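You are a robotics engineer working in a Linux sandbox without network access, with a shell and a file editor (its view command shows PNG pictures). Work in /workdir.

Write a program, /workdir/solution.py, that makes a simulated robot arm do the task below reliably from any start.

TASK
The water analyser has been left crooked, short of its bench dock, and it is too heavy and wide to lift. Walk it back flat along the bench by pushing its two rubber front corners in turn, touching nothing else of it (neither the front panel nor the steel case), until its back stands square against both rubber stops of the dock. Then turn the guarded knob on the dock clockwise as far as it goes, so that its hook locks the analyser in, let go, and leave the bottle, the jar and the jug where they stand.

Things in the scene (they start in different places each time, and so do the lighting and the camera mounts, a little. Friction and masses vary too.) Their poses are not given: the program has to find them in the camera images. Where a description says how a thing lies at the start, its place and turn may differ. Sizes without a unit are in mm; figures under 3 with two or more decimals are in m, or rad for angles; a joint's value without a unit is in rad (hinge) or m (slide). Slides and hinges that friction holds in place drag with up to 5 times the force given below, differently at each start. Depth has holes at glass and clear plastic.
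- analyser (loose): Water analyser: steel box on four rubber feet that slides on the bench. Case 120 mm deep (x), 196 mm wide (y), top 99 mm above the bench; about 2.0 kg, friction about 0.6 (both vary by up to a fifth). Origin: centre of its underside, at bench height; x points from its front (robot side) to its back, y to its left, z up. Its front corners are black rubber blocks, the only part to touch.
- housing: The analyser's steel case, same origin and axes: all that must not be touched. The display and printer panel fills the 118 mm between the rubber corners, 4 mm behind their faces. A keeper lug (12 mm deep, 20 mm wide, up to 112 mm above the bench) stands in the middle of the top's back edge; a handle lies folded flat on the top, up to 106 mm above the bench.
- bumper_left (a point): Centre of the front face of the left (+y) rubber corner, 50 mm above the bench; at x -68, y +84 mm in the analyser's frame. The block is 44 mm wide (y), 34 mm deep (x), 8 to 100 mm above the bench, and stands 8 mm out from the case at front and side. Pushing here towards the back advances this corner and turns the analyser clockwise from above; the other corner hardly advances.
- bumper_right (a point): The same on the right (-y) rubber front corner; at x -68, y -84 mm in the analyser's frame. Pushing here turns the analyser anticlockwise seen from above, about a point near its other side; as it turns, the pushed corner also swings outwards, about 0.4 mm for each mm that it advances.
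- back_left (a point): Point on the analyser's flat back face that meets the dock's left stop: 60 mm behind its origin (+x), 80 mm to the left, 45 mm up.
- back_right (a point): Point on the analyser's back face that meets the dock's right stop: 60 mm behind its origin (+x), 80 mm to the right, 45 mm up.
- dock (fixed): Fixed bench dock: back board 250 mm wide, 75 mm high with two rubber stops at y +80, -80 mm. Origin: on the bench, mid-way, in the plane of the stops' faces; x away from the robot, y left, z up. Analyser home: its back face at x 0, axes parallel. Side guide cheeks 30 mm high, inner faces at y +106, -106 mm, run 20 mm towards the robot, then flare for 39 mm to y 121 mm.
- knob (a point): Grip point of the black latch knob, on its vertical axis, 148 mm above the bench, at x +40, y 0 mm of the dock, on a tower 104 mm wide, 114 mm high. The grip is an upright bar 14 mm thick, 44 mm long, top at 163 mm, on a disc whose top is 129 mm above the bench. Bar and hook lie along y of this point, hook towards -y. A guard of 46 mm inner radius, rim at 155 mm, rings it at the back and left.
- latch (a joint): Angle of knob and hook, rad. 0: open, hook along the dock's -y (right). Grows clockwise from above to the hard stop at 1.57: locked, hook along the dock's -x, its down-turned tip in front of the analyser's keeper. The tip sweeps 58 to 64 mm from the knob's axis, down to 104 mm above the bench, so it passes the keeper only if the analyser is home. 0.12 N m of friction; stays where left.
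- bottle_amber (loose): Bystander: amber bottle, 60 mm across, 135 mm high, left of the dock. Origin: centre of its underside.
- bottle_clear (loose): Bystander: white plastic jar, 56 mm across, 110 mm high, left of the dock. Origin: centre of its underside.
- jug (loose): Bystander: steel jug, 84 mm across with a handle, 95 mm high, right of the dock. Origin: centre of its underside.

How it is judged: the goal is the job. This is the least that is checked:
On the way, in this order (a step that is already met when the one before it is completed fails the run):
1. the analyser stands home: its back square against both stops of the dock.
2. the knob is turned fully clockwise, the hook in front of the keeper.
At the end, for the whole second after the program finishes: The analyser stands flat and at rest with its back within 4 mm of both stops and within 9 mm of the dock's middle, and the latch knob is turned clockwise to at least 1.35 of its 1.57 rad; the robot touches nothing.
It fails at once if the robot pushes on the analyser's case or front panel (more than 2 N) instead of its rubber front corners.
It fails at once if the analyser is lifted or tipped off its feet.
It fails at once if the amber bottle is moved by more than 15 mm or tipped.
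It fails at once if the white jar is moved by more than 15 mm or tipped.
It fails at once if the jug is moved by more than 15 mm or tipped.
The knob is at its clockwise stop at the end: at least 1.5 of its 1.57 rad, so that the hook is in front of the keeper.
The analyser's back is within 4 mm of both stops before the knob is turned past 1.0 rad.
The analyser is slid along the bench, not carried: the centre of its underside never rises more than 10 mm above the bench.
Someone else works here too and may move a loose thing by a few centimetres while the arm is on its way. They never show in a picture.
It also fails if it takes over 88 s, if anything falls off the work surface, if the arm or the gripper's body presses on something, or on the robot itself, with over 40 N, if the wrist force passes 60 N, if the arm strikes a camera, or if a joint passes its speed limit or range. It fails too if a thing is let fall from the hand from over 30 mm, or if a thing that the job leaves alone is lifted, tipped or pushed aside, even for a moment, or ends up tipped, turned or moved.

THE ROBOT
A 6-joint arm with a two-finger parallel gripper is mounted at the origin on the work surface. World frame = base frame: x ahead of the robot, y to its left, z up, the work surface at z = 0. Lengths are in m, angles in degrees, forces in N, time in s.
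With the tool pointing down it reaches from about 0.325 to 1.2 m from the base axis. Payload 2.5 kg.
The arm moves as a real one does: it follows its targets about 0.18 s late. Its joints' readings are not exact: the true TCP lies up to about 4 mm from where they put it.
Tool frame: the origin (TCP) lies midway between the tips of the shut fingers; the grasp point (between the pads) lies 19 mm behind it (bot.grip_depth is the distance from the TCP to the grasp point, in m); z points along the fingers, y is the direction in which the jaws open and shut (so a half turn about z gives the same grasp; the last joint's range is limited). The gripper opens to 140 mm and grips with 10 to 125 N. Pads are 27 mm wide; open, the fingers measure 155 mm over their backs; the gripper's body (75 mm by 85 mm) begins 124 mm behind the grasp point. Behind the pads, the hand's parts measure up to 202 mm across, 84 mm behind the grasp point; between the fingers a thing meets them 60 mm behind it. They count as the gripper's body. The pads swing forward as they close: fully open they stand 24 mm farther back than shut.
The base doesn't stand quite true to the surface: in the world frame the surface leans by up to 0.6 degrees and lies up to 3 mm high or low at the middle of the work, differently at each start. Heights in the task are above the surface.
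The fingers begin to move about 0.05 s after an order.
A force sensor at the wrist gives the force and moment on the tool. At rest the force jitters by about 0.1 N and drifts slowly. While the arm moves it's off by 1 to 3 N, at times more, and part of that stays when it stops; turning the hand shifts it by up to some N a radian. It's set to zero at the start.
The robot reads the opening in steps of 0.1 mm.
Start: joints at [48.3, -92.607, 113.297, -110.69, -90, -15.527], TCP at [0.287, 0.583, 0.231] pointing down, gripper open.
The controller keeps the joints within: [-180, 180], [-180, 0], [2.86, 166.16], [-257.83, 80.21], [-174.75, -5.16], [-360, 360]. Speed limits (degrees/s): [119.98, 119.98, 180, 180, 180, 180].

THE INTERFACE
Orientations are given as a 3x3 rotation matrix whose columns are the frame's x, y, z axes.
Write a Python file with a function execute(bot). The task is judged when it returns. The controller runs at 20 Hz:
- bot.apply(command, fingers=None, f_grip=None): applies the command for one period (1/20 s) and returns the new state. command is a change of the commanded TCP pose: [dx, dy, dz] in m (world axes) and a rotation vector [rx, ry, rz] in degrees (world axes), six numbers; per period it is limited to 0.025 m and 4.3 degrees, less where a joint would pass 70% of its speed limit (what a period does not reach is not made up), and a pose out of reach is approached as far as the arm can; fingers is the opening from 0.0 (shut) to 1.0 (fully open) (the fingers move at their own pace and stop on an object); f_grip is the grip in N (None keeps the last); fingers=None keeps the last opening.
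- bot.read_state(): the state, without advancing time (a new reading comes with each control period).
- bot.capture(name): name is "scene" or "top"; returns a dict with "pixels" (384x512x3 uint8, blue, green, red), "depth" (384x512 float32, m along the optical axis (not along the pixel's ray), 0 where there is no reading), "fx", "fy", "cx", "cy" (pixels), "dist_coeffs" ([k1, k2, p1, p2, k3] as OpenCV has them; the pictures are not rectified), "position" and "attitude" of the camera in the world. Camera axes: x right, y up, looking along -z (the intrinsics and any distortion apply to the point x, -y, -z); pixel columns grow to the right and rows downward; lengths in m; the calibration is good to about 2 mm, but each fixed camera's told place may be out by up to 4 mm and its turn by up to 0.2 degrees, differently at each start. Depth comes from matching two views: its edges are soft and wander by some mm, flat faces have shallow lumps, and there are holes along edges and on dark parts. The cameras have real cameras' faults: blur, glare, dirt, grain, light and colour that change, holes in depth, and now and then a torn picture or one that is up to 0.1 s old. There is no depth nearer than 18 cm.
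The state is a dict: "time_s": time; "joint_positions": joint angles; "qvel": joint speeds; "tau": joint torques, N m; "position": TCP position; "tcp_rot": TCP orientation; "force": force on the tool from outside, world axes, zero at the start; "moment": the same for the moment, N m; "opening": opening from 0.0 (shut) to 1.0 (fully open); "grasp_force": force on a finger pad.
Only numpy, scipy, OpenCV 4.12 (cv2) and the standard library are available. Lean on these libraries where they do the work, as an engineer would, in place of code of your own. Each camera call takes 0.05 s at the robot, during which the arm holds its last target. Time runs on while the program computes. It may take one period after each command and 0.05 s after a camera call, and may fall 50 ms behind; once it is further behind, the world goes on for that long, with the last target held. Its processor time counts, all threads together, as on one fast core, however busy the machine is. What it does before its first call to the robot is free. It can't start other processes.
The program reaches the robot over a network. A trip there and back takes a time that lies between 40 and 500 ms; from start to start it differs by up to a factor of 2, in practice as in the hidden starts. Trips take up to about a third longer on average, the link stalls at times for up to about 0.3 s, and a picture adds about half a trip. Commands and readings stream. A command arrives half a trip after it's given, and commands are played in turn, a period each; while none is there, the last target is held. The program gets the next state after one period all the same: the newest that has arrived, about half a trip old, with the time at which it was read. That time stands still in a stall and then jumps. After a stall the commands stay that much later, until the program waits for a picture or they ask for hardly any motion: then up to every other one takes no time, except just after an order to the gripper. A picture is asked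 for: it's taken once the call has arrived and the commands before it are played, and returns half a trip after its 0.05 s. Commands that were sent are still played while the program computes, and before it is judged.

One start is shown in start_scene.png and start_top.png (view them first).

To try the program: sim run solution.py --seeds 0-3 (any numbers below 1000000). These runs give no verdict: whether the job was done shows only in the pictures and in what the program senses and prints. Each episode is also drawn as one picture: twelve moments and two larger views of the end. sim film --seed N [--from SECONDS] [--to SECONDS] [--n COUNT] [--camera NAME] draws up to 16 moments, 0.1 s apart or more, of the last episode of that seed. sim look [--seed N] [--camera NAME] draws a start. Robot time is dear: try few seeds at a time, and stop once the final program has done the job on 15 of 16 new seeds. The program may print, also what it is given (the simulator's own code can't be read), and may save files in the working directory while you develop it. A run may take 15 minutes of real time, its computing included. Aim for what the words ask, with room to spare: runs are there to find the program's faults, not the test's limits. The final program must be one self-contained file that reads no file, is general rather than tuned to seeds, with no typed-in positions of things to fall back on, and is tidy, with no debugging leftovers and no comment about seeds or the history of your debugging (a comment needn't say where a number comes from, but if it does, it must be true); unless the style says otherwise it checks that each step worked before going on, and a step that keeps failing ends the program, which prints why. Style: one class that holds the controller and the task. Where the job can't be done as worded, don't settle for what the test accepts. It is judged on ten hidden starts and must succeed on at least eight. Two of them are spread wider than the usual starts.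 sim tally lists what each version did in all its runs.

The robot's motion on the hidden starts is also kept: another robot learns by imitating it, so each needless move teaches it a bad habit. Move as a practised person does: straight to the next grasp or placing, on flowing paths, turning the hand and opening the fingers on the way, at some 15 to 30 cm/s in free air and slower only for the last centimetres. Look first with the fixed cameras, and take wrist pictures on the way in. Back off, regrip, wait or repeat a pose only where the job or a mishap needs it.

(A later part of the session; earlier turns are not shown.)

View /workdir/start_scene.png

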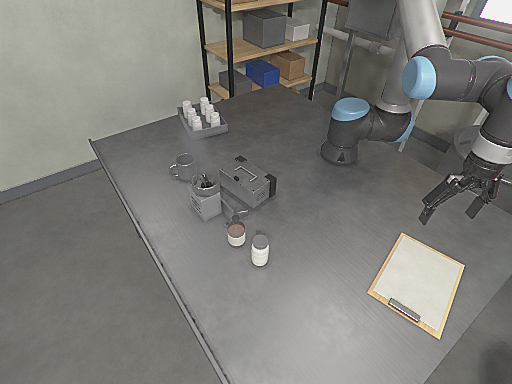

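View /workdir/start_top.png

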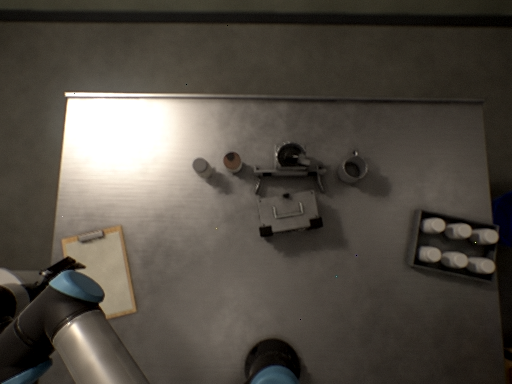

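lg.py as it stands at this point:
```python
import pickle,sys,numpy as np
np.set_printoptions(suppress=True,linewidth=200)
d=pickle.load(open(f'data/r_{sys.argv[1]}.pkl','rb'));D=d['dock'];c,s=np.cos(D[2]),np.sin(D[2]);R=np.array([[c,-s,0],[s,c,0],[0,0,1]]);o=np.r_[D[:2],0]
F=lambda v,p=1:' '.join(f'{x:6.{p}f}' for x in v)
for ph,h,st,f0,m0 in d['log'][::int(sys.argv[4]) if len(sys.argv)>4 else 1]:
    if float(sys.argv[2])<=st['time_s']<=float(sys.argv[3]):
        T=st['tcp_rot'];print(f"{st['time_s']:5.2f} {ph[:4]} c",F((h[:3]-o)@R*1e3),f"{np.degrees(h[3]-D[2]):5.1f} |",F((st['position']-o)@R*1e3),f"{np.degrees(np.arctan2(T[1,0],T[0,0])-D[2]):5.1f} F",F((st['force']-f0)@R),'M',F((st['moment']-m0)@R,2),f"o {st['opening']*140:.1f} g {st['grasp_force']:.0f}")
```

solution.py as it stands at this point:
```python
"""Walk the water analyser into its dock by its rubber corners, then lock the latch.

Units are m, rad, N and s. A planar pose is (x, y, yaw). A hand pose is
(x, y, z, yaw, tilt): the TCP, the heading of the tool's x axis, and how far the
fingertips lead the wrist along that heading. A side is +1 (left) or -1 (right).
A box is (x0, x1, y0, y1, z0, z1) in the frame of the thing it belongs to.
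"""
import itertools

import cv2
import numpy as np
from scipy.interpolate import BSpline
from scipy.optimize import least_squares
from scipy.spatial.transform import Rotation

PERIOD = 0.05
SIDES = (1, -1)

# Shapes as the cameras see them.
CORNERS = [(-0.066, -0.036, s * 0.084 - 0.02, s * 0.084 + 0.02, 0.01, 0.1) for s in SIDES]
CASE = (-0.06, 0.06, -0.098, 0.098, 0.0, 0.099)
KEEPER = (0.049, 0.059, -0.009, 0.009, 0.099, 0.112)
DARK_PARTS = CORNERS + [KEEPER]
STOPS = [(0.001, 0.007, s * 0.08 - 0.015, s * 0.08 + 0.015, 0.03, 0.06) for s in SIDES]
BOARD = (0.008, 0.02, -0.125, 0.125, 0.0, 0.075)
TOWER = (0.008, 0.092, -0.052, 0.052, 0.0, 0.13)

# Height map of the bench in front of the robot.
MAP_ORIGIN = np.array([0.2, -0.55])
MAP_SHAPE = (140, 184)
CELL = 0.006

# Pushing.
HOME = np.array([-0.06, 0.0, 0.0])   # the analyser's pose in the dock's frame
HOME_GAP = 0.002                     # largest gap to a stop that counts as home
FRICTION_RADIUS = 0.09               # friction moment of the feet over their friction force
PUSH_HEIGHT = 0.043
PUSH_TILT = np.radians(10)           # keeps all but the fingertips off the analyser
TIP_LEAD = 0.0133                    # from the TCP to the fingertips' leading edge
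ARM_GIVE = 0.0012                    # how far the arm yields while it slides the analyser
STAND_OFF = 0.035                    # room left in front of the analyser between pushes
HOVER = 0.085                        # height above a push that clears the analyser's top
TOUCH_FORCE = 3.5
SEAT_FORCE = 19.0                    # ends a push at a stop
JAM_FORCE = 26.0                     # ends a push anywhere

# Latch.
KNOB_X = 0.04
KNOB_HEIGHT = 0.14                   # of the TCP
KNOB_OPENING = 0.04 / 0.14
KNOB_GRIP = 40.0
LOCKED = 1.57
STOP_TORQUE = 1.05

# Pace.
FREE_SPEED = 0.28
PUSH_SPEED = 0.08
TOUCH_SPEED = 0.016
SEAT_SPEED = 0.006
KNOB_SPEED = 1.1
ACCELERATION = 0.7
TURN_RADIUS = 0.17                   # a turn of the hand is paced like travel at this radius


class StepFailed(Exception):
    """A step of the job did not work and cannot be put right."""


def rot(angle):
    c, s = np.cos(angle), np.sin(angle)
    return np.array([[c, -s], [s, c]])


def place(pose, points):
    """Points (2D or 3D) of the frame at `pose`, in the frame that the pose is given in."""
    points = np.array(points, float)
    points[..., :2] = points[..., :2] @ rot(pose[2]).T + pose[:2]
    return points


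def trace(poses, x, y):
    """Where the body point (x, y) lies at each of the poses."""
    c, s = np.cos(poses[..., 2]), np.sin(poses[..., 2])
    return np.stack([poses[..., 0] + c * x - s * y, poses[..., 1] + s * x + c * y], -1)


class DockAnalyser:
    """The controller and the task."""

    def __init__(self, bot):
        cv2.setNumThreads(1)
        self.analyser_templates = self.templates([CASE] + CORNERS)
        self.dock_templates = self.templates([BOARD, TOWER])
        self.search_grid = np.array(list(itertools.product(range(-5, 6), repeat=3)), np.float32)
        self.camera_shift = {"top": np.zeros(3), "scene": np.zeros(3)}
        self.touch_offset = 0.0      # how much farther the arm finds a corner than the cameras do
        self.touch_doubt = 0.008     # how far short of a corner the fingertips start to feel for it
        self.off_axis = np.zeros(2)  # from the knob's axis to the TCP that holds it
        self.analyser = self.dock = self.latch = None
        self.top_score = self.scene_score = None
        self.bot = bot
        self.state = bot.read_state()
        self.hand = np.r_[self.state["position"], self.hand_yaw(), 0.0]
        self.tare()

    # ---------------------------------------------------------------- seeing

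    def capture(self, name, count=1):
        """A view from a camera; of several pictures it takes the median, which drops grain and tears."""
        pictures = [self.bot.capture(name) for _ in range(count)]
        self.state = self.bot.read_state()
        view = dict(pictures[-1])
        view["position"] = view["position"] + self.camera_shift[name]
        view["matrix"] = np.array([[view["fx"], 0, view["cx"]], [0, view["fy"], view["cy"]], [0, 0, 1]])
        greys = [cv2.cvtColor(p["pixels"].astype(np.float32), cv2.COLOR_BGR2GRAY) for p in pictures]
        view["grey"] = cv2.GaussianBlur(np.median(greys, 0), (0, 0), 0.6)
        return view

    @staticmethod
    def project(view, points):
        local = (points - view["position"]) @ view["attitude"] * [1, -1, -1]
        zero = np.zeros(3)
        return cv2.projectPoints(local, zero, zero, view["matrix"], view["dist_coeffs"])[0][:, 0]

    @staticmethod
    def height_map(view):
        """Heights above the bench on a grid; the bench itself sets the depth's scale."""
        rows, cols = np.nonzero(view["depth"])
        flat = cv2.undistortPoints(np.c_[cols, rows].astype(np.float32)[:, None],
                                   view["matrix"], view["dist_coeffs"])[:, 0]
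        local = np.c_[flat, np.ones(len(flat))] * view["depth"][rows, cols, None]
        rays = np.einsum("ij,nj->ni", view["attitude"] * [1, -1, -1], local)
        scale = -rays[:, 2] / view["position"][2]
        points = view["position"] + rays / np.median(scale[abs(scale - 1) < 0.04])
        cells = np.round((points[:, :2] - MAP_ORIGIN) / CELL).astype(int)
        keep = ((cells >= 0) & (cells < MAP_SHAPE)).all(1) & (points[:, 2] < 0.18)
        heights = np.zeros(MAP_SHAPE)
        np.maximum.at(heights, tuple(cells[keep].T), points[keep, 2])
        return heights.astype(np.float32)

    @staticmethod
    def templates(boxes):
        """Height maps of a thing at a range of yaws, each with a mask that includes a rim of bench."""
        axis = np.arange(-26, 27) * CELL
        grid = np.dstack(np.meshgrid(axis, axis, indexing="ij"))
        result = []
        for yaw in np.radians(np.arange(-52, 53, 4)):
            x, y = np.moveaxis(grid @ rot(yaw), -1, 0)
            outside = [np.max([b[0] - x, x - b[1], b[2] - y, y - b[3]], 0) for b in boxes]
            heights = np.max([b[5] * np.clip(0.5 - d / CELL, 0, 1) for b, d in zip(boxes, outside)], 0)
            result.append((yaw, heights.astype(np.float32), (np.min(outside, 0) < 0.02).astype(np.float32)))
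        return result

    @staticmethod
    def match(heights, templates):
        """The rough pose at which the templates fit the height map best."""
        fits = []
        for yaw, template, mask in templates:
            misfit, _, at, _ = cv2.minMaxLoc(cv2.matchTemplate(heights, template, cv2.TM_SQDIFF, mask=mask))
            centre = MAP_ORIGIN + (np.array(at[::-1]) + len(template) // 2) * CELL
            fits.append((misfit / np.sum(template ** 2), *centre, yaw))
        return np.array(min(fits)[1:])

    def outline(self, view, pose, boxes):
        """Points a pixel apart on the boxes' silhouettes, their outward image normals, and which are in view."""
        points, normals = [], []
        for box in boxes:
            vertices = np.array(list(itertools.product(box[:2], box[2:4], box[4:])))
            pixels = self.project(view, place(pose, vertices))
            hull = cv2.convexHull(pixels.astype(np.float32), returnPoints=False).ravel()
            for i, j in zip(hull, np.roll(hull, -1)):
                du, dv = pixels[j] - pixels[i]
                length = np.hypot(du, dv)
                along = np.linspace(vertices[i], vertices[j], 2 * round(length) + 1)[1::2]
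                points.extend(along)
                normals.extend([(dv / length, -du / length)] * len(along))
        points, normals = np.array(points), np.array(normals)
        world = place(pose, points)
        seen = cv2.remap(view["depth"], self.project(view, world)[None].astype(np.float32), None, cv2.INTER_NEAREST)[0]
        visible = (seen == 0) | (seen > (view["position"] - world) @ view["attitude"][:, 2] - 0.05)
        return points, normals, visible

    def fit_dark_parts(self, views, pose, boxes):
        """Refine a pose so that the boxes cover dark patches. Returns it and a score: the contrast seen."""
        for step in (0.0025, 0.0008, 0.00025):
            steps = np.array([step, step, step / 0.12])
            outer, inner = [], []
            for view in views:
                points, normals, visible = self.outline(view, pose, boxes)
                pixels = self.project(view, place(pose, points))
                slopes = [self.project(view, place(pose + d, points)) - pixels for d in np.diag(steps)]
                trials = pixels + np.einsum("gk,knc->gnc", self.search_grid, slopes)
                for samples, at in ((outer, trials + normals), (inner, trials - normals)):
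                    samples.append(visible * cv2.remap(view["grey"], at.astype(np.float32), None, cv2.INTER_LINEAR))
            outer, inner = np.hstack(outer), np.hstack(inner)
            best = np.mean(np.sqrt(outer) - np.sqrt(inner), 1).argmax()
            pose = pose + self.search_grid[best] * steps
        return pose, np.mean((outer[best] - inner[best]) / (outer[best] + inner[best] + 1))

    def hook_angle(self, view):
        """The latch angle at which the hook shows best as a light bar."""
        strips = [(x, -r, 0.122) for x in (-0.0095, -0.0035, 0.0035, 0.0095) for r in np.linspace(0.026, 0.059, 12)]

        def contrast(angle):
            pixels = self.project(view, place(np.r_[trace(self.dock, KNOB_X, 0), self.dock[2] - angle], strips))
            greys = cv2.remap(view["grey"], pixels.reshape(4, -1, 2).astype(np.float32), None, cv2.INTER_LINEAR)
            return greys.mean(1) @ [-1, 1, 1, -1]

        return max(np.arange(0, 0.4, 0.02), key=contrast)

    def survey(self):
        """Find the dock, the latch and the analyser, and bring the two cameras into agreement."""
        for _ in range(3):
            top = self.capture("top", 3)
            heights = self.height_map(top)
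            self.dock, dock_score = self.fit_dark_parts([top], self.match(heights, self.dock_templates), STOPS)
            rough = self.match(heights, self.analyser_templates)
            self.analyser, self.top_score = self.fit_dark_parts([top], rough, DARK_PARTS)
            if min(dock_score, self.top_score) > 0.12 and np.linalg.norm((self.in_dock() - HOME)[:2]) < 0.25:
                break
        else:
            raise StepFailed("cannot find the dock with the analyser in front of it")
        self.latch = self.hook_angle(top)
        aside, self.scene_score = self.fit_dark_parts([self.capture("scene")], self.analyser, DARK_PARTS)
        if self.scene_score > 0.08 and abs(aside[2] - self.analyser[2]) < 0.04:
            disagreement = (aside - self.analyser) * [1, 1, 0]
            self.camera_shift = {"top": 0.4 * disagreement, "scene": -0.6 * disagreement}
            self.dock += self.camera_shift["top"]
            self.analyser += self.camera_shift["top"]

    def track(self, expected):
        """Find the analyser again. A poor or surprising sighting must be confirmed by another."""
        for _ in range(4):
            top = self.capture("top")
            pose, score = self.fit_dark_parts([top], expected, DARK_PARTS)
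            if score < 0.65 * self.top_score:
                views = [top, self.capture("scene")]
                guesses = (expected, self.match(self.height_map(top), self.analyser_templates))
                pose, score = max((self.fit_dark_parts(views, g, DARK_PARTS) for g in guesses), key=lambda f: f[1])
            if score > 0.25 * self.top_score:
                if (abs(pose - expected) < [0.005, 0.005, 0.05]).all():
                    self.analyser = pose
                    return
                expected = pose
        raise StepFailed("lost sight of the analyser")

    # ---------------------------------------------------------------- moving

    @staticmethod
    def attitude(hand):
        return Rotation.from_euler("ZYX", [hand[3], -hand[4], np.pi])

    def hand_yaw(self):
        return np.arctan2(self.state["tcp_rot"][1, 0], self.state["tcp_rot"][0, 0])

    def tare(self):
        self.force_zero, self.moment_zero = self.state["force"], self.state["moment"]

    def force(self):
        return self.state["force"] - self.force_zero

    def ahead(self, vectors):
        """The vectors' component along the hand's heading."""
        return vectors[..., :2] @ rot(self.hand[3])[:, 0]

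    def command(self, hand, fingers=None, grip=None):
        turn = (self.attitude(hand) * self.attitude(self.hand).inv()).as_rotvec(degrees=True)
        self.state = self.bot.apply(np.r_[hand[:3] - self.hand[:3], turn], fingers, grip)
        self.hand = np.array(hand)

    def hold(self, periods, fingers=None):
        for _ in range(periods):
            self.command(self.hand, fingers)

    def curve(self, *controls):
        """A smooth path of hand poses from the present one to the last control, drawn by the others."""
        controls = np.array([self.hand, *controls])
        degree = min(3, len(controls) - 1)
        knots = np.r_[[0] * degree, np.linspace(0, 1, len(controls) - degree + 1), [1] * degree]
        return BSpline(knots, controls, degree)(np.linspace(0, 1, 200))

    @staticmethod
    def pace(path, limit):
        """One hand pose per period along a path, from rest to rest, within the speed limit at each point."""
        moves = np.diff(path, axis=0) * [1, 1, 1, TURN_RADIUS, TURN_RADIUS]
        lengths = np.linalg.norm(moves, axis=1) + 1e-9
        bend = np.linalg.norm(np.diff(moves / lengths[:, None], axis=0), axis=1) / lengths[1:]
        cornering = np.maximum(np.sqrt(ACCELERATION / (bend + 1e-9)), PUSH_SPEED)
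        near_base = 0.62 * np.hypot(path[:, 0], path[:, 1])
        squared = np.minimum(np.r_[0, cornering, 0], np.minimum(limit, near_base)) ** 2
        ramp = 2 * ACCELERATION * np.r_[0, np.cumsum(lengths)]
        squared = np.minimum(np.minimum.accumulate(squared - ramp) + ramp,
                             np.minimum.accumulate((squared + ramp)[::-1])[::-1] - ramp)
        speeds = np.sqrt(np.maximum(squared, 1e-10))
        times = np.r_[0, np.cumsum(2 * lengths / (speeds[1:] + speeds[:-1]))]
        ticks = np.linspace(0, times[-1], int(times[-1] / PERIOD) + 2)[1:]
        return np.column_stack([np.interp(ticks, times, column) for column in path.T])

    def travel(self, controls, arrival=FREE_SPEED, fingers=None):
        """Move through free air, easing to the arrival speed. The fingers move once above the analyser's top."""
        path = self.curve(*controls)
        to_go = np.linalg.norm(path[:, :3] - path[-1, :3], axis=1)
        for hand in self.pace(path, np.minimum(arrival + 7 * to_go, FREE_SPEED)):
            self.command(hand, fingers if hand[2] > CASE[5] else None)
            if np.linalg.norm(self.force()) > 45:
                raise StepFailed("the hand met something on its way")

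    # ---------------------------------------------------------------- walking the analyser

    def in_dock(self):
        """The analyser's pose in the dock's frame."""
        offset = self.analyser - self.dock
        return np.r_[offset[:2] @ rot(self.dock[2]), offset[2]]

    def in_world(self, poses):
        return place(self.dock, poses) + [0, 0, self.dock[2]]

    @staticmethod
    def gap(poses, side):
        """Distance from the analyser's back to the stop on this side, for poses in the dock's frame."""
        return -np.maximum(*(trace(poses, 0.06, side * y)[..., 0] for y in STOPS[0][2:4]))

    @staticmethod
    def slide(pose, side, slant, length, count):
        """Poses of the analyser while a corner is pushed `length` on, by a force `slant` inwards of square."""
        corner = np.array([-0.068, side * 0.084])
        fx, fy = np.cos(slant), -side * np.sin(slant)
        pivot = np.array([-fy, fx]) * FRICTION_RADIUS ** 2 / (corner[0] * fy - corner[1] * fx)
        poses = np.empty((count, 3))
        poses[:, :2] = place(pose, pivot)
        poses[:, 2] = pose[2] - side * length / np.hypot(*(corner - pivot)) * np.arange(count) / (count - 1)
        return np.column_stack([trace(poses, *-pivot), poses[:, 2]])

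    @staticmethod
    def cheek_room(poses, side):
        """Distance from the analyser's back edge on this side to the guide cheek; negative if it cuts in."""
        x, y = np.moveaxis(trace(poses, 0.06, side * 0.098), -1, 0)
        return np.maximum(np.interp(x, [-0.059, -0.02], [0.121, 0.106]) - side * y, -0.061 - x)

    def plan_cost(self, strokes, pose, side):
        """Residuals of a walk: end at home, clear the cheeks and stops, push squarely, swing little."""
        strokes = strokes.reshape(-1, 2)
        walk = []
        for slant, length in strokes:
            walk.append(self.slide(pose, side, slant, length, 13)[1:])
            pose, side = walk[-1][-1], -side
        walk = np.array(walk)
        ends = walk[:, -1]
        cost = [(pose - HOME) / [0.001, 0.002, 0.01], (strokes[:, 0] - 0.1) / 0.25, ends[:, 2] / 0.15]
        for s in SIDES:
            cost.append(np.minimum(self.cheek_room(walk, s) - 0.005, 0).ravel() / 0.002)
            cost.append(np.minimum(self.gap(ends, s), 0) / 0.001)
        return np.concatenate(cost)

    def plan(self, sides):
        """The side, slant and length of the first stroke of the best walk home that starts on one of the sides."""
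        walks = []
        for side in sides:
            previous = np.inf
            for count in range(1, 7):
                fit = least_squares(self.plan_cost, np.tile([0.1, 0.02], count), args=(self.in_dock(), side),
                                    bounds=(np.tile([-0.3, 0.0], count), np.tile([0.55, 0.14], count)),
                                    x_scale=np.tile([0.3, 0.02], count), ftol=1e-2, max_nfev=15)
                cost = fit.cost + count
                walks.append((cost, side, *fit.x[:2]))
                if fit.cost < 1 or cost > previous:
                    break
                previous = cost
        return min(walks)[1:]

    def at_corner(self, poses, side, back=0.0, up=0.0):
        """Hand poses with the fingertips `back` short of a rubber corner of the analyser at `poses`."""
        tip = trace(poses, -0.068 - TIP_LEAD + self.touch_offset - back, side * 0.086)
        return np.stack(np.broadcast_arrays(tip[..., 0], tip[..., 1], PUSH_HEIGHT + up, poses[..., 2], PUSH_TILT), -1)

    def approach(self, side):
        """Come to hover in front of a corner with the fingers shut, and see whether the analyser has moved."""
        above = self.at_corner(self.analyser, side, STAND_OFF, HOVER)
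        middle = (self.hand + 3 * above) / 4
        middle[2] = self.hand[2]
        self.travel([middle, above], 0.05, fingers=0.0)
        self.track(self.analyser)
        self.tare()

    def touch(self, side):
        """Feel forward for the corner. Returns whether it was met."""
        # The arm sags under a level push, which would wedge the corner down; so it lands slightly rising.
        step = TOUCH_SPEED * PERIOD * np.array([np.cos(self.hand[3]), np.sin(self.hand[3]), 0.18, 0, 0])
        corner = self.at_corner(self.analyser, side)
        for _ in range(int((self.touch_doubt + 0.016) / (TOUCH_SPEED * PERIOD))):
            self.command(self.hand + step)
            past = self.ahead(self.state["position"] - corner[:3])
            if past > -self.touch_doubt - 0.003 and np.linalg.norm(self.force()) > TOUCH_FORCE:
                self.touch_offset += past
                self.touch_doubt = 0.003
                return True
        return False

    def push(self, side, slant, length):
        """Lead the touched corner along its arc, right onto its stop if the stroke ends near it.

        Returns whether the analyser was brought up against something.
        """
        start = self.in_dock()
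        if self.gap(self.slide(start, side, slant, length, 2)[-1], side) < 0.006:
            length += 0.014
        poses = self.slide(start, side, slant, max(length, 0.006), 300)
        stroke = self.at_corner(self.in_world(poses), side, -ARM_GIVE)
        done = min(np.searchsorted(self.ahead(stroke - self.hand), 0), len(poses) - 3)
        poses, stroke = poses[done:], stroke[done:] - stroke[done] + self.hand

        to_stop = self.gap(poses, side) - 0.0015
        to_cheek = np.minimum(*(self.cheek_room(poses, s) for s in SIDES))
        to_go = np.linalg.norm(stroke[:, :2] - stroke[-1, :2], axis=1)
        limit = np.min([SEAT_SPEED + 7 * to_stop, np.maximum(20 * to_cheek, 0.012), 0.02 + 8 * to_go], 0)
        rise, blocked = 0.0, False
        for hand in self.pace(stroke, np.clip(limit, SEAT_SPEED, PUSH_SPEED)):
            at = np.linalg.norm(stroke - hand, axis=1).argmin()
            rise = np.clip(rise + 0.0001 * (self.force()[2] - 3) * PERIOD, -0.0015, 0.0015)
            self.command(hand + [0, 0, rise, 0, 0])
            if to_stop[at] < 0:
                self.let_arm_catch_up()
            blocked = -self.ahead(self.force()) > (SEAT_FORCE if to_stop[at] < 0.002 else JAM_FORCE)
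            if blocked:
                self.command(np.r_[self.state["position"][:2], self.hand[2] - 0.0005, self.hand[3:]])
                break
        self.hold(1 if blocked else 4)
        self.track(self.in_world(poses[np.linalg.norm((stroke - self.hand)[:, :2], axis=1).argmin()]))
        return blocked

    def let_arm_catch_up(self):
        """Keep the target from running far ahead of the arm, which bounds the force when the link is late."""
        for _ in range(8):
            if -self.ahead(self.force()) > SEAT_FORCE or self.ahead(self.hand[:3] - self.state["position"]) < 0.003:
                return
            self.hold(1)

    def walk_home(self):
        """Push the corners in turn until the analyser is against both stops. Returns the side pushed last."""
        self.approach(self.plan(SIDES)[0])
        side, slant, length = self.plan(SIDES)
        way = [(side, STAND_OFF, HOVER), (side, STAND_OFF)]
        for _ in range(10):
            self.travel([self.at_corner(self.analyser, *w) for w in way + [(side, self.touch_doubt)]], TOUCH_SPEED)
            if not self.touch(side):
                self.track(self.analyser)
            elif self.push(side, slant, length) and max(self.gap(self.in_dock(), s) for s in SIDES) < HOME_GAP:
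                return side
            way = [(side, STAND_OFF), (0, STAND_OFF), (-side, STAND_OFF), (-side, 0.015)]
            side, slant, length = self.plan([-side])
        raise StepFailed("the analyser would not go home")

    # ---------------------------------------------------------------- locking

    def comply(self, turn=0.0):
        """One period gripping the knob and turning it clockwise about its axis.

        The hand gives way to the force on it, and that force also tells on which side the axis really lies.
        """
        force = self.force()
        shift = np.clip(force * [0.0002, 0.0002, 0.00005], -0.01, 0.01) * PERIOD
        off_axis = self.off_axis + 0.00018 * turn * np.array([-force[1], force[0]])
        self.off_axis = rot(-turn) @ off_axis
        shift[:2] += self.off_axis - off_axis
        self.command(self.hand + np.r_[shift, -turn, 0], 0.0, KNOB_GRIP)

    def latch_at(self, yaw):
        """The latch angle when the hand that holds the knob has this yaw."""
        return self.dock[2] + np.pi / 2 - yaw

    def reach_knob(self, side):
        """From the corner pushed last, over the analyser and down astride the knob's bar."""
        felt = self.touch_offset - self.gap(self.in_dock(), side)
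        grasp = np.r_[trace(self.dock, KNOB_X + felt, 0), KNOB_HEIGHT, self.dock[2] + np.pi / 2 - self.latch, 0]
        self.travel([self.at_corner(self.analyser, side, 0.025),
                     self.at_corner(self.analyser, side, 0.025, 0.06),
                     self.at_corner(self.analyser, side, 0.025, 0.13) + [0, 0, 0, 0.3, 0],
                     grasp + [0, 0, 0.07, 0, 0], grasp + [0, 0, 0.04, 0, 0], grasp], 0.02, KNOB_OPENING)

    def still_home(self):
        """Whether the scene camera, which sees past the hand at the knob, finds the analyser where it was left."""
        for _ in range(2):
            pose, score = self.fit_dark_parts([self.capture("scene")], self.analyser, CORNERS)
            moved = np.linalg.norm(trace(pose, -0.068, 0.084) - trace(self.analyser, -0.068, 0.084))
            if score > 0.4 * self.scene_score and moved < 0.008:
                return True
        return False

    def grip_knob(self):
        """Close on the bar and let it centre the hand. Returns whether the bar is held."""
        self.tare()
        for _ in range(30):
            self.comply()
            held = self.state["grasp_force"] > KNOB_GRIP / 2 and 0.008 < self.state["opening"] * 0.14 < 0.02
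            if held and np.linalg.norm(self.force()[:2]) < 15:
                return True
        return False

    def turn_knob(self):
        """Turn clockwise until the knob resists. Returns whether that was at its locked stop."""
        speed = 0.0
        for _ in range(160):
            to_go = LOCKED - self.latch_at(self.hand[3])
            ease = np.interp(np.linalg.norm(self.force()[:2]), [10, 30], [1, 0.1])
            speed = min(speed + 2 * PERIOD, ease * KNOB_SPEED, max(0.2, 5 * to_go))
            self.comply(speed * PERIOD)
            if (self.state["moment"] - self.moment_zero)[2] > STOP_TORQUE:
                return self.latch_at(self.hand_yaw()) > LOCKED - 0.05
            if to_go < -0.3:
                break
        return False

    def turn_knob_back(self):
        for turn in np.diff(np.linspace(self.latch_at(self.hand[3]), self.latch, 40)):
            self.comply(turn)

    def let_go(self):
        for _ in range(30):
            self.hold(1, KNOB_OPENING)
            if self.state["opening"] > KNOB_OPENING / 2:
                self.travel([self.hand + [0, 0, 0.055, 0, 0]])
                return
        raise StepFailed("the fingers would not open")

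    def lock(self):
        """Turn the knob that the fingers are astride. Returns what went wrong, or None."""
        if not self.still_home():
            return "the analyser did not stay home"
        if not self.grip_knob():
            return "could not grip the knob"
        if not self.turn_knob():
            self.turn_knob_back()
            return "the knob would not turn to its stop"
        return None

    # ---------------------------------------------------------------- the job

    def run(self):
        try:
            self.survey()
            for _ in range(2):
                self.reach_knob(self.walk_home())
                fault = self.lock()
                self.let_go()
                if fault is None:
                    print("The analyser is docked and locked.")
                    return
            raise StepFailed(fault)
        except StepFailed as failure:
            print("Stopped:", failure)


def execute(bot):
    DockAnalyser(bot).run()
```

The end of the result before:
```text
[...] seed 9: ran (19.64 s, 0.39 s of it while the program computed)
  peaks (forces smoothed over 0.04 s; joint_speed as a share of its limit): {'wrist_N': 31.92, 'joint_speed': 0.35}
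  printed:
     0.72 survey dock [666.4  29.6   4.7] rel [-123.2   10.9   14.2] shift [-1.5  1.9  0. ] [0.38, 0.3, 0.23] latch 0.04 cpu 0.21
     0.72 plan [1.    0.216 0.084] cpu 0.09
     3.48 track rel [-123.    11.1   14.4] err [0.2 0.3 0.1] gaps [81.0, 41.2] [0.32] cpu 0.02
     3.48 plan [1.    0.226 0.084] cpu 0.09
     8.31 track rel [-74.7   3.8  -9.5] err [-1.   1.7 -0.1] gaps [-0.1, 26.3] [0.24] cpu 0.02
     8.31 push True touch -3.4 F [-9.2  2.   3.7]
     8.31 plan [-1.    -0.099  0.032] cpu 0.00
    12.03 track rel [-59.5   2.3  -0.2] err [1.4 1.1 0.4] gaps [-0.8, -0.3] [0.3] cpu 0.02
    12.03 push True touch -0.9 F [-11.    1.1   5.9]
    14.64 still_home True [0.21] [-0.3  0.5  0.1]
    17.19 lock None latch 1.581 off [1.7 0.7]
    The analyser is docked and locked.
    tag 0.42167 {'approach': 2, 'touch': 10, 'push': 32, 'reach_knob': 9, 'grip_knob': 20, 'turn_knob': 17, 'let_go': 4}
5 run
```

```bash
cd /workdir; python3 lg.py 0.44043 18.0 19.2; python3 lg.py 0.44043 14.2 15.8 2; cat > kn.py <<'E'
import pickle,glob,numpy as np
for f in glob.glob('data/r_*.pkl'):
    d=pickle.load(open(f,'rb'));D=d['dock'];c,s=np.cos(D[2]),np.sin(D[2]);R=np.array([[c,-s,0],[s,c,0],[0,0,1]]);o=np.r_[D[:2],0]
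    L=d['log'];g=lambda p:[l for l in L if l[0]==p]
    if not g('let_go'):continue
    P=lambda l:(l[2]['position']-o)@R*1e3
    a=g('turn_knob')[2];e=g('turn_knob')[-1];A,E=P(a)[:2],P(e)[:2];y=lambda l:np.arctan2(l[2]['tcp_rot'][1,0],l[2]['tcp_rot'][0,0]);t=y(e)-y(a);Q=np.array([[np.cos(t),-np.sin(t)],[np.sin(t),np.cos(t)]])
    ax=np.linalg.solve(np.eye(2)-Q,E-Q@A)
    print(f,'seat',P(g('reach_knob')[0]).round(1),'aim',P(g('grip_knob')[0]).round(1),'grip',A.round(1),'axis',ax.round(1),'F',((a[2]['force']-a[3])@R).round())
E
python3 kn.py
```

```text
18.01 reac c   39.6   -0.0  141.8  78.5 |   38.5   -0.6  166.1  78.1 F    0.4   -0.2   -0.0 M   0.08  -0.46   0.03 o 39.9 g 0
18.06 reac c   39.6   -0.0  140.9  78.5 |   38.9   -0.4  160.2  78.3 F    1.5   -0.2   -0.4 M   0.09  -0.43   0.04 o 39.9 g 0
18.37 grip c   39.6    0.0  140.0  78.5 |   39.4    0.0  141.4  78.5 F    0.1    0.3    0.3 M   0.01  -0.00  -0.01 o 39.9 g 0
18.42 grip c   39.6    0.0  140.0  78.5 |   39.5    0.0  140.8  78.5 F    0.2    0.1    0.2 M   0.01   0.01  -0.00 o 39.9 g 0
18.47 grip c   39.6    0.0  140.0  78.5 |   39.5    0.0  140.4  78.5 F    0.1    0.2    0.2 M   0.00   0.00  -0.01 o 35.9 g 0
18.52 grip c   39.6    0.0  140.0  78.5 |   39.5    0.0  140.2  78.5 F    0.1    0.2    0.4 M   0.01   0.00  -0.01 o 23.9 g 0
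18.57 grip c   39.6    0.0  140.0  78.5 |   39.4    0.0  140.1  78.5 F  -13.2    3.1   29.7 M   1.09   4.95  -0.54 o 12.1 g 38
18.62 turn c   39.6    0.0  140.0  78.5 |   39.4    0.0  140.3  78.5 F   -8.3    2.6   10.7 M   0.79   3.14  -0.52 o 12.1 g 40
18.67 turn c   39.4    0.0  140.1  78.3 |   39.4    0.0  140.3  78.5 F   -8.3    2.6   11.1 M   0.80   3.18  -0.52 o 12.1 g 40
18.72 turn c   39.3    0.1  140.1  77.7 |   39.4    0.0  140.3  78.5 F   -8.2    2.5   11.0 M   0.78   3.16  -0.51 o 12.1 g 40
18.77 turn c   39.3    0.1  140.1  76.8 |   39.3    0.0  140.3  78.4 F   -7.4    2.1   10.0 M   0.70   2.86  -0.46 o 12.1 g 40
18.82 turn c   39.2    0.1  140.2  75.7 |   39.3    0.0  140.3  78.2 F   -6.3    1.9    8.8 M   0.55   2.49  -0.25 o 12.1 g 39
18.87 turn c   39.1    0.1  140.2  74.2 |   39.3    0.0  140.3  77.8 F   -5.4    1.2    7.5 M   0.31   2.05   0.26 o 12.1 g 39
18.92 turn c   39.0    0.2  140.2  72.5 |   39.2    0.0  140.3  77.1 F   -4.3    0.9    5.9 M   0.14   1.68   0.60 o 12.1 g 39
18.97 turn c   39.0    0.2  140.2  70.5 |   39.2    0.0  140.3  76.2 F   -3.2    0.4    5.2 M   0.01   1.36   0.59 o 12.1 g 39
19.02 turn c   38.9    0.2  140.2  68.2 |   39.1    0.1  140.3  75.0 F   -2.9   -0.3    4.6 M  -0.10   1.10   0.59 o 12.1 g 39
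19.07 turn c   38.9    0.2  140.3  65.6 |   39.1    0.1  140.3  73.5 F   -2.6   -0.3    4.0 M  -0.18   0.91   0.60 o 12.1 g 39
19.12 turn c   38.8    0.2  140.3  62.8 |   39.0    0.1  140.3  71.7 F   -2.2   -0.4    3.4 M  -0.23   0.80   0.61 o 12.1 g 39
19.17 turn c   38.8    0.2  140.3  59.6 |   39.0    0.1  140.3  69.6 F   -2.3   -0.4    3.1 M  -0.25   0.76   0.59 o 12.1 g 39
14.26 push c -144.3  -82.6   44.0  -1.8 | -148.1  -80.9   43.5  -2.8 F   -5.0    0.1   -3.2 M  -0.03   2.07  -0.02 o -0.0 g 3
14.36 push c -143.5  -83.0   43.9  -1.6 | -146.3  -81.7   43.5  -2.3 F   -5.4    0.9   -2.3 M   0.05   2.14  -0.00 o -0.0 g 3
14.46 push c -143.0  -83.2   43.9  -1.4 | -145.1  -82.3   43.5  -1.9 F   -6.0    0.7   -1.5 M   0.10   2.28   0.01 o -0.0 g 3
14.56 push c -142.6  -83.4   43.8  -1.3 | -144.3  -82.6   43.4  -1.6 F   -6.9    1.1   -0.3 M   0.16   2.42   0.03 o -0.0 g 3
14.66 push c -142.2  -83.5   43.8  -1.2 | -143.7  -82.9   43.4  -1.5 F   -7.3    0.9    0.3 M   0.17   2.52   0.03 o -0.0 g 4
14.75 push c -141.8  -83.7   43.8  -1.0 | -143.3  -83.1   43.3  -1.3 F   -7.4    0.8    0.5 M   0.18   2.57   0.03 o -0.0 g 4
14.86 push c -141.4  -83.9   43.7  -0.9 | -142.8  -83.3   43.3  -1.2 F   -7.9    0.8    0.9 M   0.19   2.62   0.03 o -0.0 g 4
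14.96 push c -141.0  -84.1   43.7  -0.8 | -142.5  -83.5   43.3  -1.1 F   -7.9    0.9    1.3 M   0.19   2.65   0.05 o -0.0 g 4
15.06 push c -140.5  -84.3   43.7  -0.7 | -142.1  -83.6   43.3  -1.0 F   -8.3    1.0    1.6 M   0.19   2.69   0.05 o -0.0 g 4
15.16 push c -140.1  -84.4   43.7  -0.5 | -141.7  -83.8   43.3  -0.8 F   -8.2    0.9    2.1 M   0.20   2.77   0.04 o -0.0 g 4
15.26 push c -139.7  -84.6   43.7  -0.4 | -141.5  -83.9   43.1  -0.7 F  -14.6    2.8    7.6 M   0.84   4.58   0.17 o -0.0 g 7
15.36 push c -139.3  -84.8   43.7  -0.3 | -141.3  -84.1   43.0  -0.6 F  -21.4    5.0   13.8 M   1.56   6.42   0.33 o -0.0 g 11
15.46 push c -141.3  -84.1   43.2  -0.2 | -141.1  -84.2   42.9  -0.5 F  -28.2    6.8   20.4 M   2.27   8.32   0.48 o -0.0 g 14
15.76 reac c -142.4  -84.0   43.3  -0.2 | -141.6  -84.1   43.0  -0.2 F  -11.9    2.0    8.3 M   0.60   3.52   0.13 o -0.0 g 6
data/r_0.44043.pkl seat [-141.6  -84.1   43. ] aim [ 39.4   0.  141.4] grip [39.4  0. ] axis [39.5  1.7] F [-8.  2. 11.]
data/r_0.41254.pkl seat [-144.1  -82.4   43.6] aim [ 37.7  -0.  143.3] grip [37.8  0. ] axis [37.5 -5. ] F [-7.  1. 10.]
data/r_0.39655.pkl seat [-139.6  -84.3   43. ] aim [ 40.9  -0.  141.4] grip [41.7 -0. ] axis [41.7 -1.9] F [ 4. -0.  2.]
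data/r_0.42167.pkl seat [-143.2  -82.4   43.6] aim [ 39.2   0.  141.3] grip [39.2 -0. ] axis [38.8 -2.3] F [-9.  1. 10.]
data/r_0.41556.pkl seat [-140.8  -83.5   43.1] aim [ 40.9   0.  141.3] grip [42.  -0.2] axis [41.1 -7.1] F [ 9. -2. -1.]
data/r_0.42034.pkl seat [-140.4  -83.7   42.9] aim [ 39.7  -0.  142.7] grip [40.2  0. ] axis [40.2  0.2] F [0. 1. 4.]
```

```bash
cd /workdir; python3 - <<'E'
s=open('solution.py').read()
def cut(a,b,new):
    global s
    i=s.index(a);j=s.index(b,i);s=s[:i]+new+s[j:]
def rep(a,b):
    global s
    assert s.count(a)==1,a; s=s.replace(a,b)
cut("    def touch","            past =",'''    def touch(self, side, way):
        """Come to a corner by a way of (side, back, up) points and feel forward for it. Returns whether it was met."""
        speed = np.clip(1.7 * self.gap(self.in_dock(), side), 0.004, TOUCH_SPEED)
        self.travel([self.at_corner(self.analyser, *point) for point in way + [(side, self.touch_doubt)]], speed)
        # The arm sags under a level push, which would wedge the corner down; so it lands slightly rising.
        step = speed * PERIOD * np.array([np.cos(self.hand[3]), np.sin(self.hand[3]), 0.18, 0, 0])
        corner = self.at_corner(self.analyser, side)
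        for _ in range(int((self.touch_doubt + 0.016) / (speed * PERIOD))):
            self.command(self.hand + step)
''')
cut("            self.travel([self.at_corner(self.analyser, *w)","            way = [(side, STAND_OFF), (0",'''            if not self.touch(side, way):
                self.track(self.analyser)
            elif self.push(side, slant, length):
                self.note_stop(side)
                if max(self.gap(self.in_dock(), s) for s in SIDES) < HOME_GAP:
                    return side
''')
rep("    def walk_home",'''    def note_stop(self, side):
        """A push that was brought up about where the stop was seen tells the stop's place better."""
        gap = self.gap(self.in_dock(), side)
        if abs(gap) < 0.004:
            self.dock[:2] = trace(self.dock, -np.clip(gap, -0.0015, 0.0015), 0)

    def walk_home''')
rep("HOME_GAP = 0.002 ","HOME_GAP = 0.0018")
rep("SEAT_FORCE = 19.0","SEAT_FORCE = 18.0")
rep("def comply(self, turn=0.0)","def comply(self, turn=0.0, fingers=0.0)")
rep("-turn, 0], 0.0, KNOB_GRIP","-turn, 0], fingers, KNOB_GRIP")
rep('"""Close on the bar','"""Close gently on the bar')
rep('''        for _ in range(30):
            self.comply()
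''','''        for width in np.interp(range(40), [0, 2, 8, 9], [0.03, 0.02, 0.01, 0.0]):
            self.comply(fingers=width / FULL_OPENING)
''')
rep('["opening"] * 0.14','["opening"] * FULL_OPENING')
rep("0.04 / 0.14","0.04 / FULL_OPENING")
rep("SIDES = (1, -1)","FULL_OPENING = 0.14\nSIDES = (1, -1)")
open('solution.py','w').write(s)
E
cat solution.py tail.py > dev.py; sim run dev.py --seeds 3,10-14 | grep -v -e drawn -e ' plan '
```

```text
seed 3: ran (23.63 s, 0.47 s of it while the program computed)
  peaks (forces smoothed over 0.04 s; joint_speed as a share of its limit): {'wrist_N': 37.44, 'joint_speed': 0.35}
  printed:
     0.80 survey dock [646.6  12.7   1.5] rel [-142.9   -1.5  -11.6] shift [ 1.6  2.7 -0. ] [0.64, 0.38, 0.16] latch 0.08 cpu 0.21
     4.28 track rel [-142.9   -1.8  -11.7] err [ 0.  -0.3 -0.1] gaps [64.8, 97.4] [0.41] cpu 0.02
     7.63 track rel [-104.5    4.6    6.1] err [-0.6 -0.8 -1.1] gaps [51.7, 34.7] [0.47] cpu 0.02
     7.63 push False touch -1.1 F [-11.1  -2.9   3.2]
    11.78 track rel [-75.2   1.9  -9.2] err [ 1.4 -0.3  0.7] gaps [0.8, 26.4] [0.38] cpu 0.03
    11.78 push True touch -1.3 F [-10.1   1.1   4.9]
    15.57 track rel [-61.1   1.2  -0.2] err [-0.6  1.1  0.4] gaps [0.7, 1.4] [0.4] cpu 0.03
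    15.57 push True touch -0.4 F [-14.1   2.    8.9]
    18.20 still_home True [0.14] [1.  1.3 0.2]
    21.16 lock None latch 1.629 off [1.  0.3]
    The analyser is docked and locked.
    tag 0.41548 {'approach': 2, 'touch': 13, 'push': 33, 'reach_knob': 12, 'grip_knob': 2, 'turn_knob': 8, 'let_go': 9}
seed 10: ran (23.05 s, 0.43 s of it while the program computed)
  peaks (forces smoothed over 0.04 s; joint_speed as a share of its limit): {'wrist_N': 32.81, 'joint_speed': 0.41}
  printed:
     0.83 survey dock [643.6 -24.5  -6. ] rel [-129.6   -6.9   11.7] shift [0.7 1.5 0. ] [0.43, 0.43, 0.16] latch 0.02 cpu 0.23
     3.77 track rel [-129.6   -6.9   11.7] err [0. 0. 0.] gaps [84.0, 51.7] [0.43] cpu 0.02
     7.00 track rel [-101.6   -7.4   -3.9] err [-1.   0.5  0.4] gaps [35.2, 46.2] [0.37] cpu 0.02
     7.00 push False touch -0.4 F [-6.8  2.9 -3. ]
    10.89 track rel [-75.9  -3.3   8.6] err [ 0.6 -0.8 -0.8] gaps [26.3, 2.3] [0.43] cpu 0.02
    10.89 push True touch 0.4 F [-13.2  -0.    6.6]
    15.07 track rel [-58.6  -2.5  -0.4] err [ 1.4 -1.  -0.3] gaps [-2.1, -0.9] [0.34] cpu 0.02
    15.07 push True touch 1.0 F [-12.2  -0.2   6.8]
    17.76 still_home True [0.16] [-0.2  0.3  0.1]
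    20.56 lock None latch 1.586 off [0.  0.1]
    The analyser is docked and locked.
    tag 0.44937 {'approach': 2, 'touch': 11, 'push': 31, 'reach_knob': 9, 'grip_knob': 18, 'turn_knob': 19, 'let_go': 5}
seed 11: ran (23.07 s, 0.43 s of it while the program computed)
  peaks (forces smoothed over 0.04 s; joint_speed as a share of its limit): {'wrist_N': 29.42, 'joint_speed': 0.35}
  printed:
     0.68 survey dock [645.6 -36.1  -7.9] rel [-140.7   12.4  -12.9] shift [ 2.1  1.2 -0. ] [0.26, 0.22, 0.25] latch 0.28 cpu 0.20
     4.09 track rel [-140.7   12.4  -12.9] err [0. 0. 0.] gaps [61.0, 96.8] [0.24] cpu 0.02
     7.62 track rel [-109.    13.4    4.6] err [ 0.2  1.3 -0.4] gaps [54.4, 41.5] [0.21] cpu 0.02
     7.62 push False touch 3.5 F [-9.1  1.1  2. ]
    11.66 track rel [-76.2   0.8 -10. ] err [ 0.6 -1.4  0.1] gaps [0.7, 28.4] [0.17] cpu 0.02
    11.66 push True touch 4.7 F [-10.4   6.    6.8]
    15.44 track rel [-60.   2.  -0.] err [0.2 2.7 0.5] gaps [0.0, 0.0] [0.19] cpu 0.02
    15.44 push True touch 3.5 F [-13.1   3.9   9.2]
    17.98 still_home True [0.21] [ 0.3  0.  -0.2]
    20.67 lock None latch 1.619 off [-0.2 -0. ]
    The analyser is docked and locked.
    tag 0.40717 {'approach': 3, 'touch': 9, 'push': 30, 'reach_knob': 12, 'grip_knob': 3, 'turn_knob': 3, 'let_go': 3}
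seed 12: ran (28.65 s, 0.86 s of it while the program computed)
  peaks (forces smoothed over 0.04 s; joint_speed as a share of its limit): {'wrist_N': 40.08, 'joint_speed': 0.34}
  printed:
     0.69 survey dock [644.  136.9  -5.6] rel [-135.5   -6.9  -13.4] shift [ 1.2  0.7 -0. ] [0.58, 0.49, 0.11] latch 0.16 cpu 0.22
     3.45 track rel [-135.5   -6.9  -13.4] err [0. 0. 0.] gaps [55.2, 92.1] [0.5] cpu 0.02
     5.64 track rel [-134.2   -7.2  -13.1] err [-0.2  0.  -0.6] gaps [54.3, 90.6] [0.47] cpu 0.02
     5.64 push True touch 1.8 F [-1.9 -0.1 -0.5]
     8.26 track rel [-128.4  -10.2  -16.3] err [-1.   0.   0.8] gaps [44.2, 89.0] [0.44] cpu 0.02
     8.26 push False touch 1.2 F [-10.1   6.8   1.4]
    10.59 track rel [-126.7  -10.5  -16.2] err [ 0.  -0.3 -0.8] gaps [42.5, 87.3] [0.46] cpu 0.03
    10.59 push True touch 2.4 F [-2.8 -0.9  0.5]
    13.08 track rel [-123.7  -12.   -17.3] err [ 0.  -0.3  0.7] gaps [38.2, 85.7] [0.43] cpu 0.03
    13.08 push False touch 1.7 F [-9.6  8.1  0.7]
    15.33 track rel [-122.1  -12.5  -16.9] err [-0.3 -0.5 -0.4] gaps [37.0, 83.5] [0.47] cpu 0.03
    15.33 push True touch 2.0 F [-1.4  0.1 -0.3]
    17.75 track rel [-119.7  -13.6  -18. ] err [-0.6  0.3  0.7] gaps [33.3, 82.7] [0.44] cpu 0.03
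    17.75 push False touch 1.4 F [-10.1   8.    1.5]
    20.04 track rel [-118.1  -14.4  -17.7] err [-0.6 -1.  -0.4] gaps [32.1, 80.7] [0.44] cpu 0.02
    20.04 push True touch 1.8 F [-1.9  0.5  0.3]
    22.46 track rel [-115.8  -15.   -19. ] err [-0.5  0.8  0.4] gaps [28.1, 80.2] [0.4] cpu 0.02
    22.46 push False touch 1.5 F [-10.2   8.7   2.4]
    24.71 track rel [-113.3  -15.5  -18.3] err [ 0.6 -0.8  0.1] gaps [26.5, 76.7] [0.43] cpu 0.02
    24.71 push True touch 2.0 F [0.  0.6 1.1]
    27.05 track rel [-110.9  -17.1  -19.5] err [-0.6 -0.3  0.6] gaps [22.7, 76.0] [0.44] cpu 0.02
    27.05 push False touch 1.6 F [-9.7  8.6  1.9]
    Stopped: the analyser would not go home
    tag 0.41645 {'approach': 2, 'touch': 14, 'push': 46}
seed 13: ran (29.47 s, 0.85 s of it while the program computed)
  peaks (forces smoothed over 0.04 s; joint_speed as a share of its limit): {'wrist_N': 32.89, 'joint_speed': 0.32}
  printed:
     0.71 survey dock [659.6 127.8  -4.5] rel [-143.6    9.   -17. ] shift [-1.6  0.1  0. ] [0.6, 0.41, 0.29] latch 0.02 cpu 0.21
     3.48 track rel [-143.6    9.   -17. ] err [0. 0. 0.] gaps [58.5, 105.1] [0.39] cpu 0.02
     5.71 track rel [-141.9    9.2  -16.2] err [ 0.   0.5 -0.1] gaps [57.9, 102.4] [0.38] cpu 0.02
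     5.71 push True touch 1.4 F [-0.3 -0.5 -0.4]
     8.20 track rel [-139.4    7.   -17.3] err [-0.6 -1.   0.6] gaps [53.9, 101.5] [0.34] cpu 0.02
     8.20 push False touch 1.3 F [-4.5  5.6 -5.3]
    10.47 track rel [-137.7    6.9  -16.9] err [ 0.   0.3 -0.5] gaps [52.7, 99.2] [0.48] cpu 0.02
    10.47 push True touch 1.3 F [-0.3 -0.4  0.2]
    12.95 track rel [-135.     5.4  -18.1] err [-0.2 -0.3  0.5] gaps [48.5, 98.2] [0.44] cpu 0.02
    12.95 push False touch 1.4 F [-8.   6.  -0.1]
    15.15 track rel [-133.3    5.3  -17.3] err [ 0.   0.3 -0.1] gaps [47.8, 95.3] [0.46] cpu 0.02
    15.15 push True touch 1.3 F [-0.2 -0.3 -0. ]
    17.68 track rel [-130.6    3.5  -18.8] err [-0.2 -0.5  0.3] gaps [43.2, 94.7] [0.45] cpu 0.02
    17.68 push False touch 2.1 F [-7.2  5.7 -1.2]
    19.84 track rel [-129.2    2.6  -18.5] err [-0.2 -0.3 -0.8] gaps [42.1, 93.0] [0.47] cpu 0.02
    19.84 push True touch 1.3 F [ 0.  -0.2  0.5]
    22.78 track rel [-121.7   -1.9  -21.6] err [ 0.  -0.3  1.3] gaps [31.0, 89.9] [0.46] cpu 0.02
    22.78 push False touch 1.4 F [-3.6  4.8 -5.5]
    25.38 track rel [-117.8   -3.1  -20.7] err [ 0.5 -0.5 -0.8] gaps [28.2, 84.6] [0.45] cpu 0.02
    25.38 push True touch 1.6 F [ 0.3 -0.5  0.3]
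    27.86 track rel [-115.    -4.6  -21.8] err [0.  0.  0.6] gaps [24.1, 83.4] [0.47] cpu 0.02
    27.86 push False touch 1.6 F [-6.9  6.1 -1.2]
    Stopped: the analyser would not go home
    tag 0.44574 {'approach': 3, 'touch': 12, 'push': 42}
seed 14: ran (21.63 s, 0.36 s of it while the program computed)
  peaks (forces smoothed over 0.04 s; joint_speed as a share of its limit): {'wrist_N': 33.93, 'joint_speed': 0.36}
  printed:
     0.64 survey dock [649.5  15.7   6.5] rel [-127.3    3.4    7. ] shift [ 2.4  1.2 -0. ] [0.65, 0.4, 0.17] latch 0.14 cpu 0.20
     3.42 track rel [-127.5    3.5    7.1] err [-0.2  0.   0.1] gaps [76.0, 56.3] [0.43] cpu 0.01
     6.55 track rel [-99.5  -4.1  -6.8] err [-1.7 -0.8  0.5] gaps [28.6, 47.7] [0.31] cpu 0.02
     6.55 push False touch 1.0 F [-11.4   2.6   2.4]
     9.98 track rel [-73.1  -0.9   6.4] err [ 1.4  1.7 -0.8] gaps [20.7, 2.9] [0.39] cpu 0.02
     9.98 push True touch 1.1 F [-16.7  -2.2  10. ]
    13.67 track rel [-59.3  -1.7  -0.5] err [ 0.8 -0.6 -0.4] gaps [-1.4, -0.1] [0.35] cpu 0.02
    13.67 push True touch 1.4 F [-11.7  -2.2   5.6]
    16.25 still_home True [0.14] [-1.  -0.3 -0.3]
    19.30 lock None latch 1.597 off [2.6 0.9]
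    The analyser is docked and locked.
    tag 0.42970 {'approach': 2, 'touch': 14, 'push': 35, 'reach_knob': 9, 'grip_knob': 25, 'turn_knob': 22, 'let_go': 6}
6 run
```

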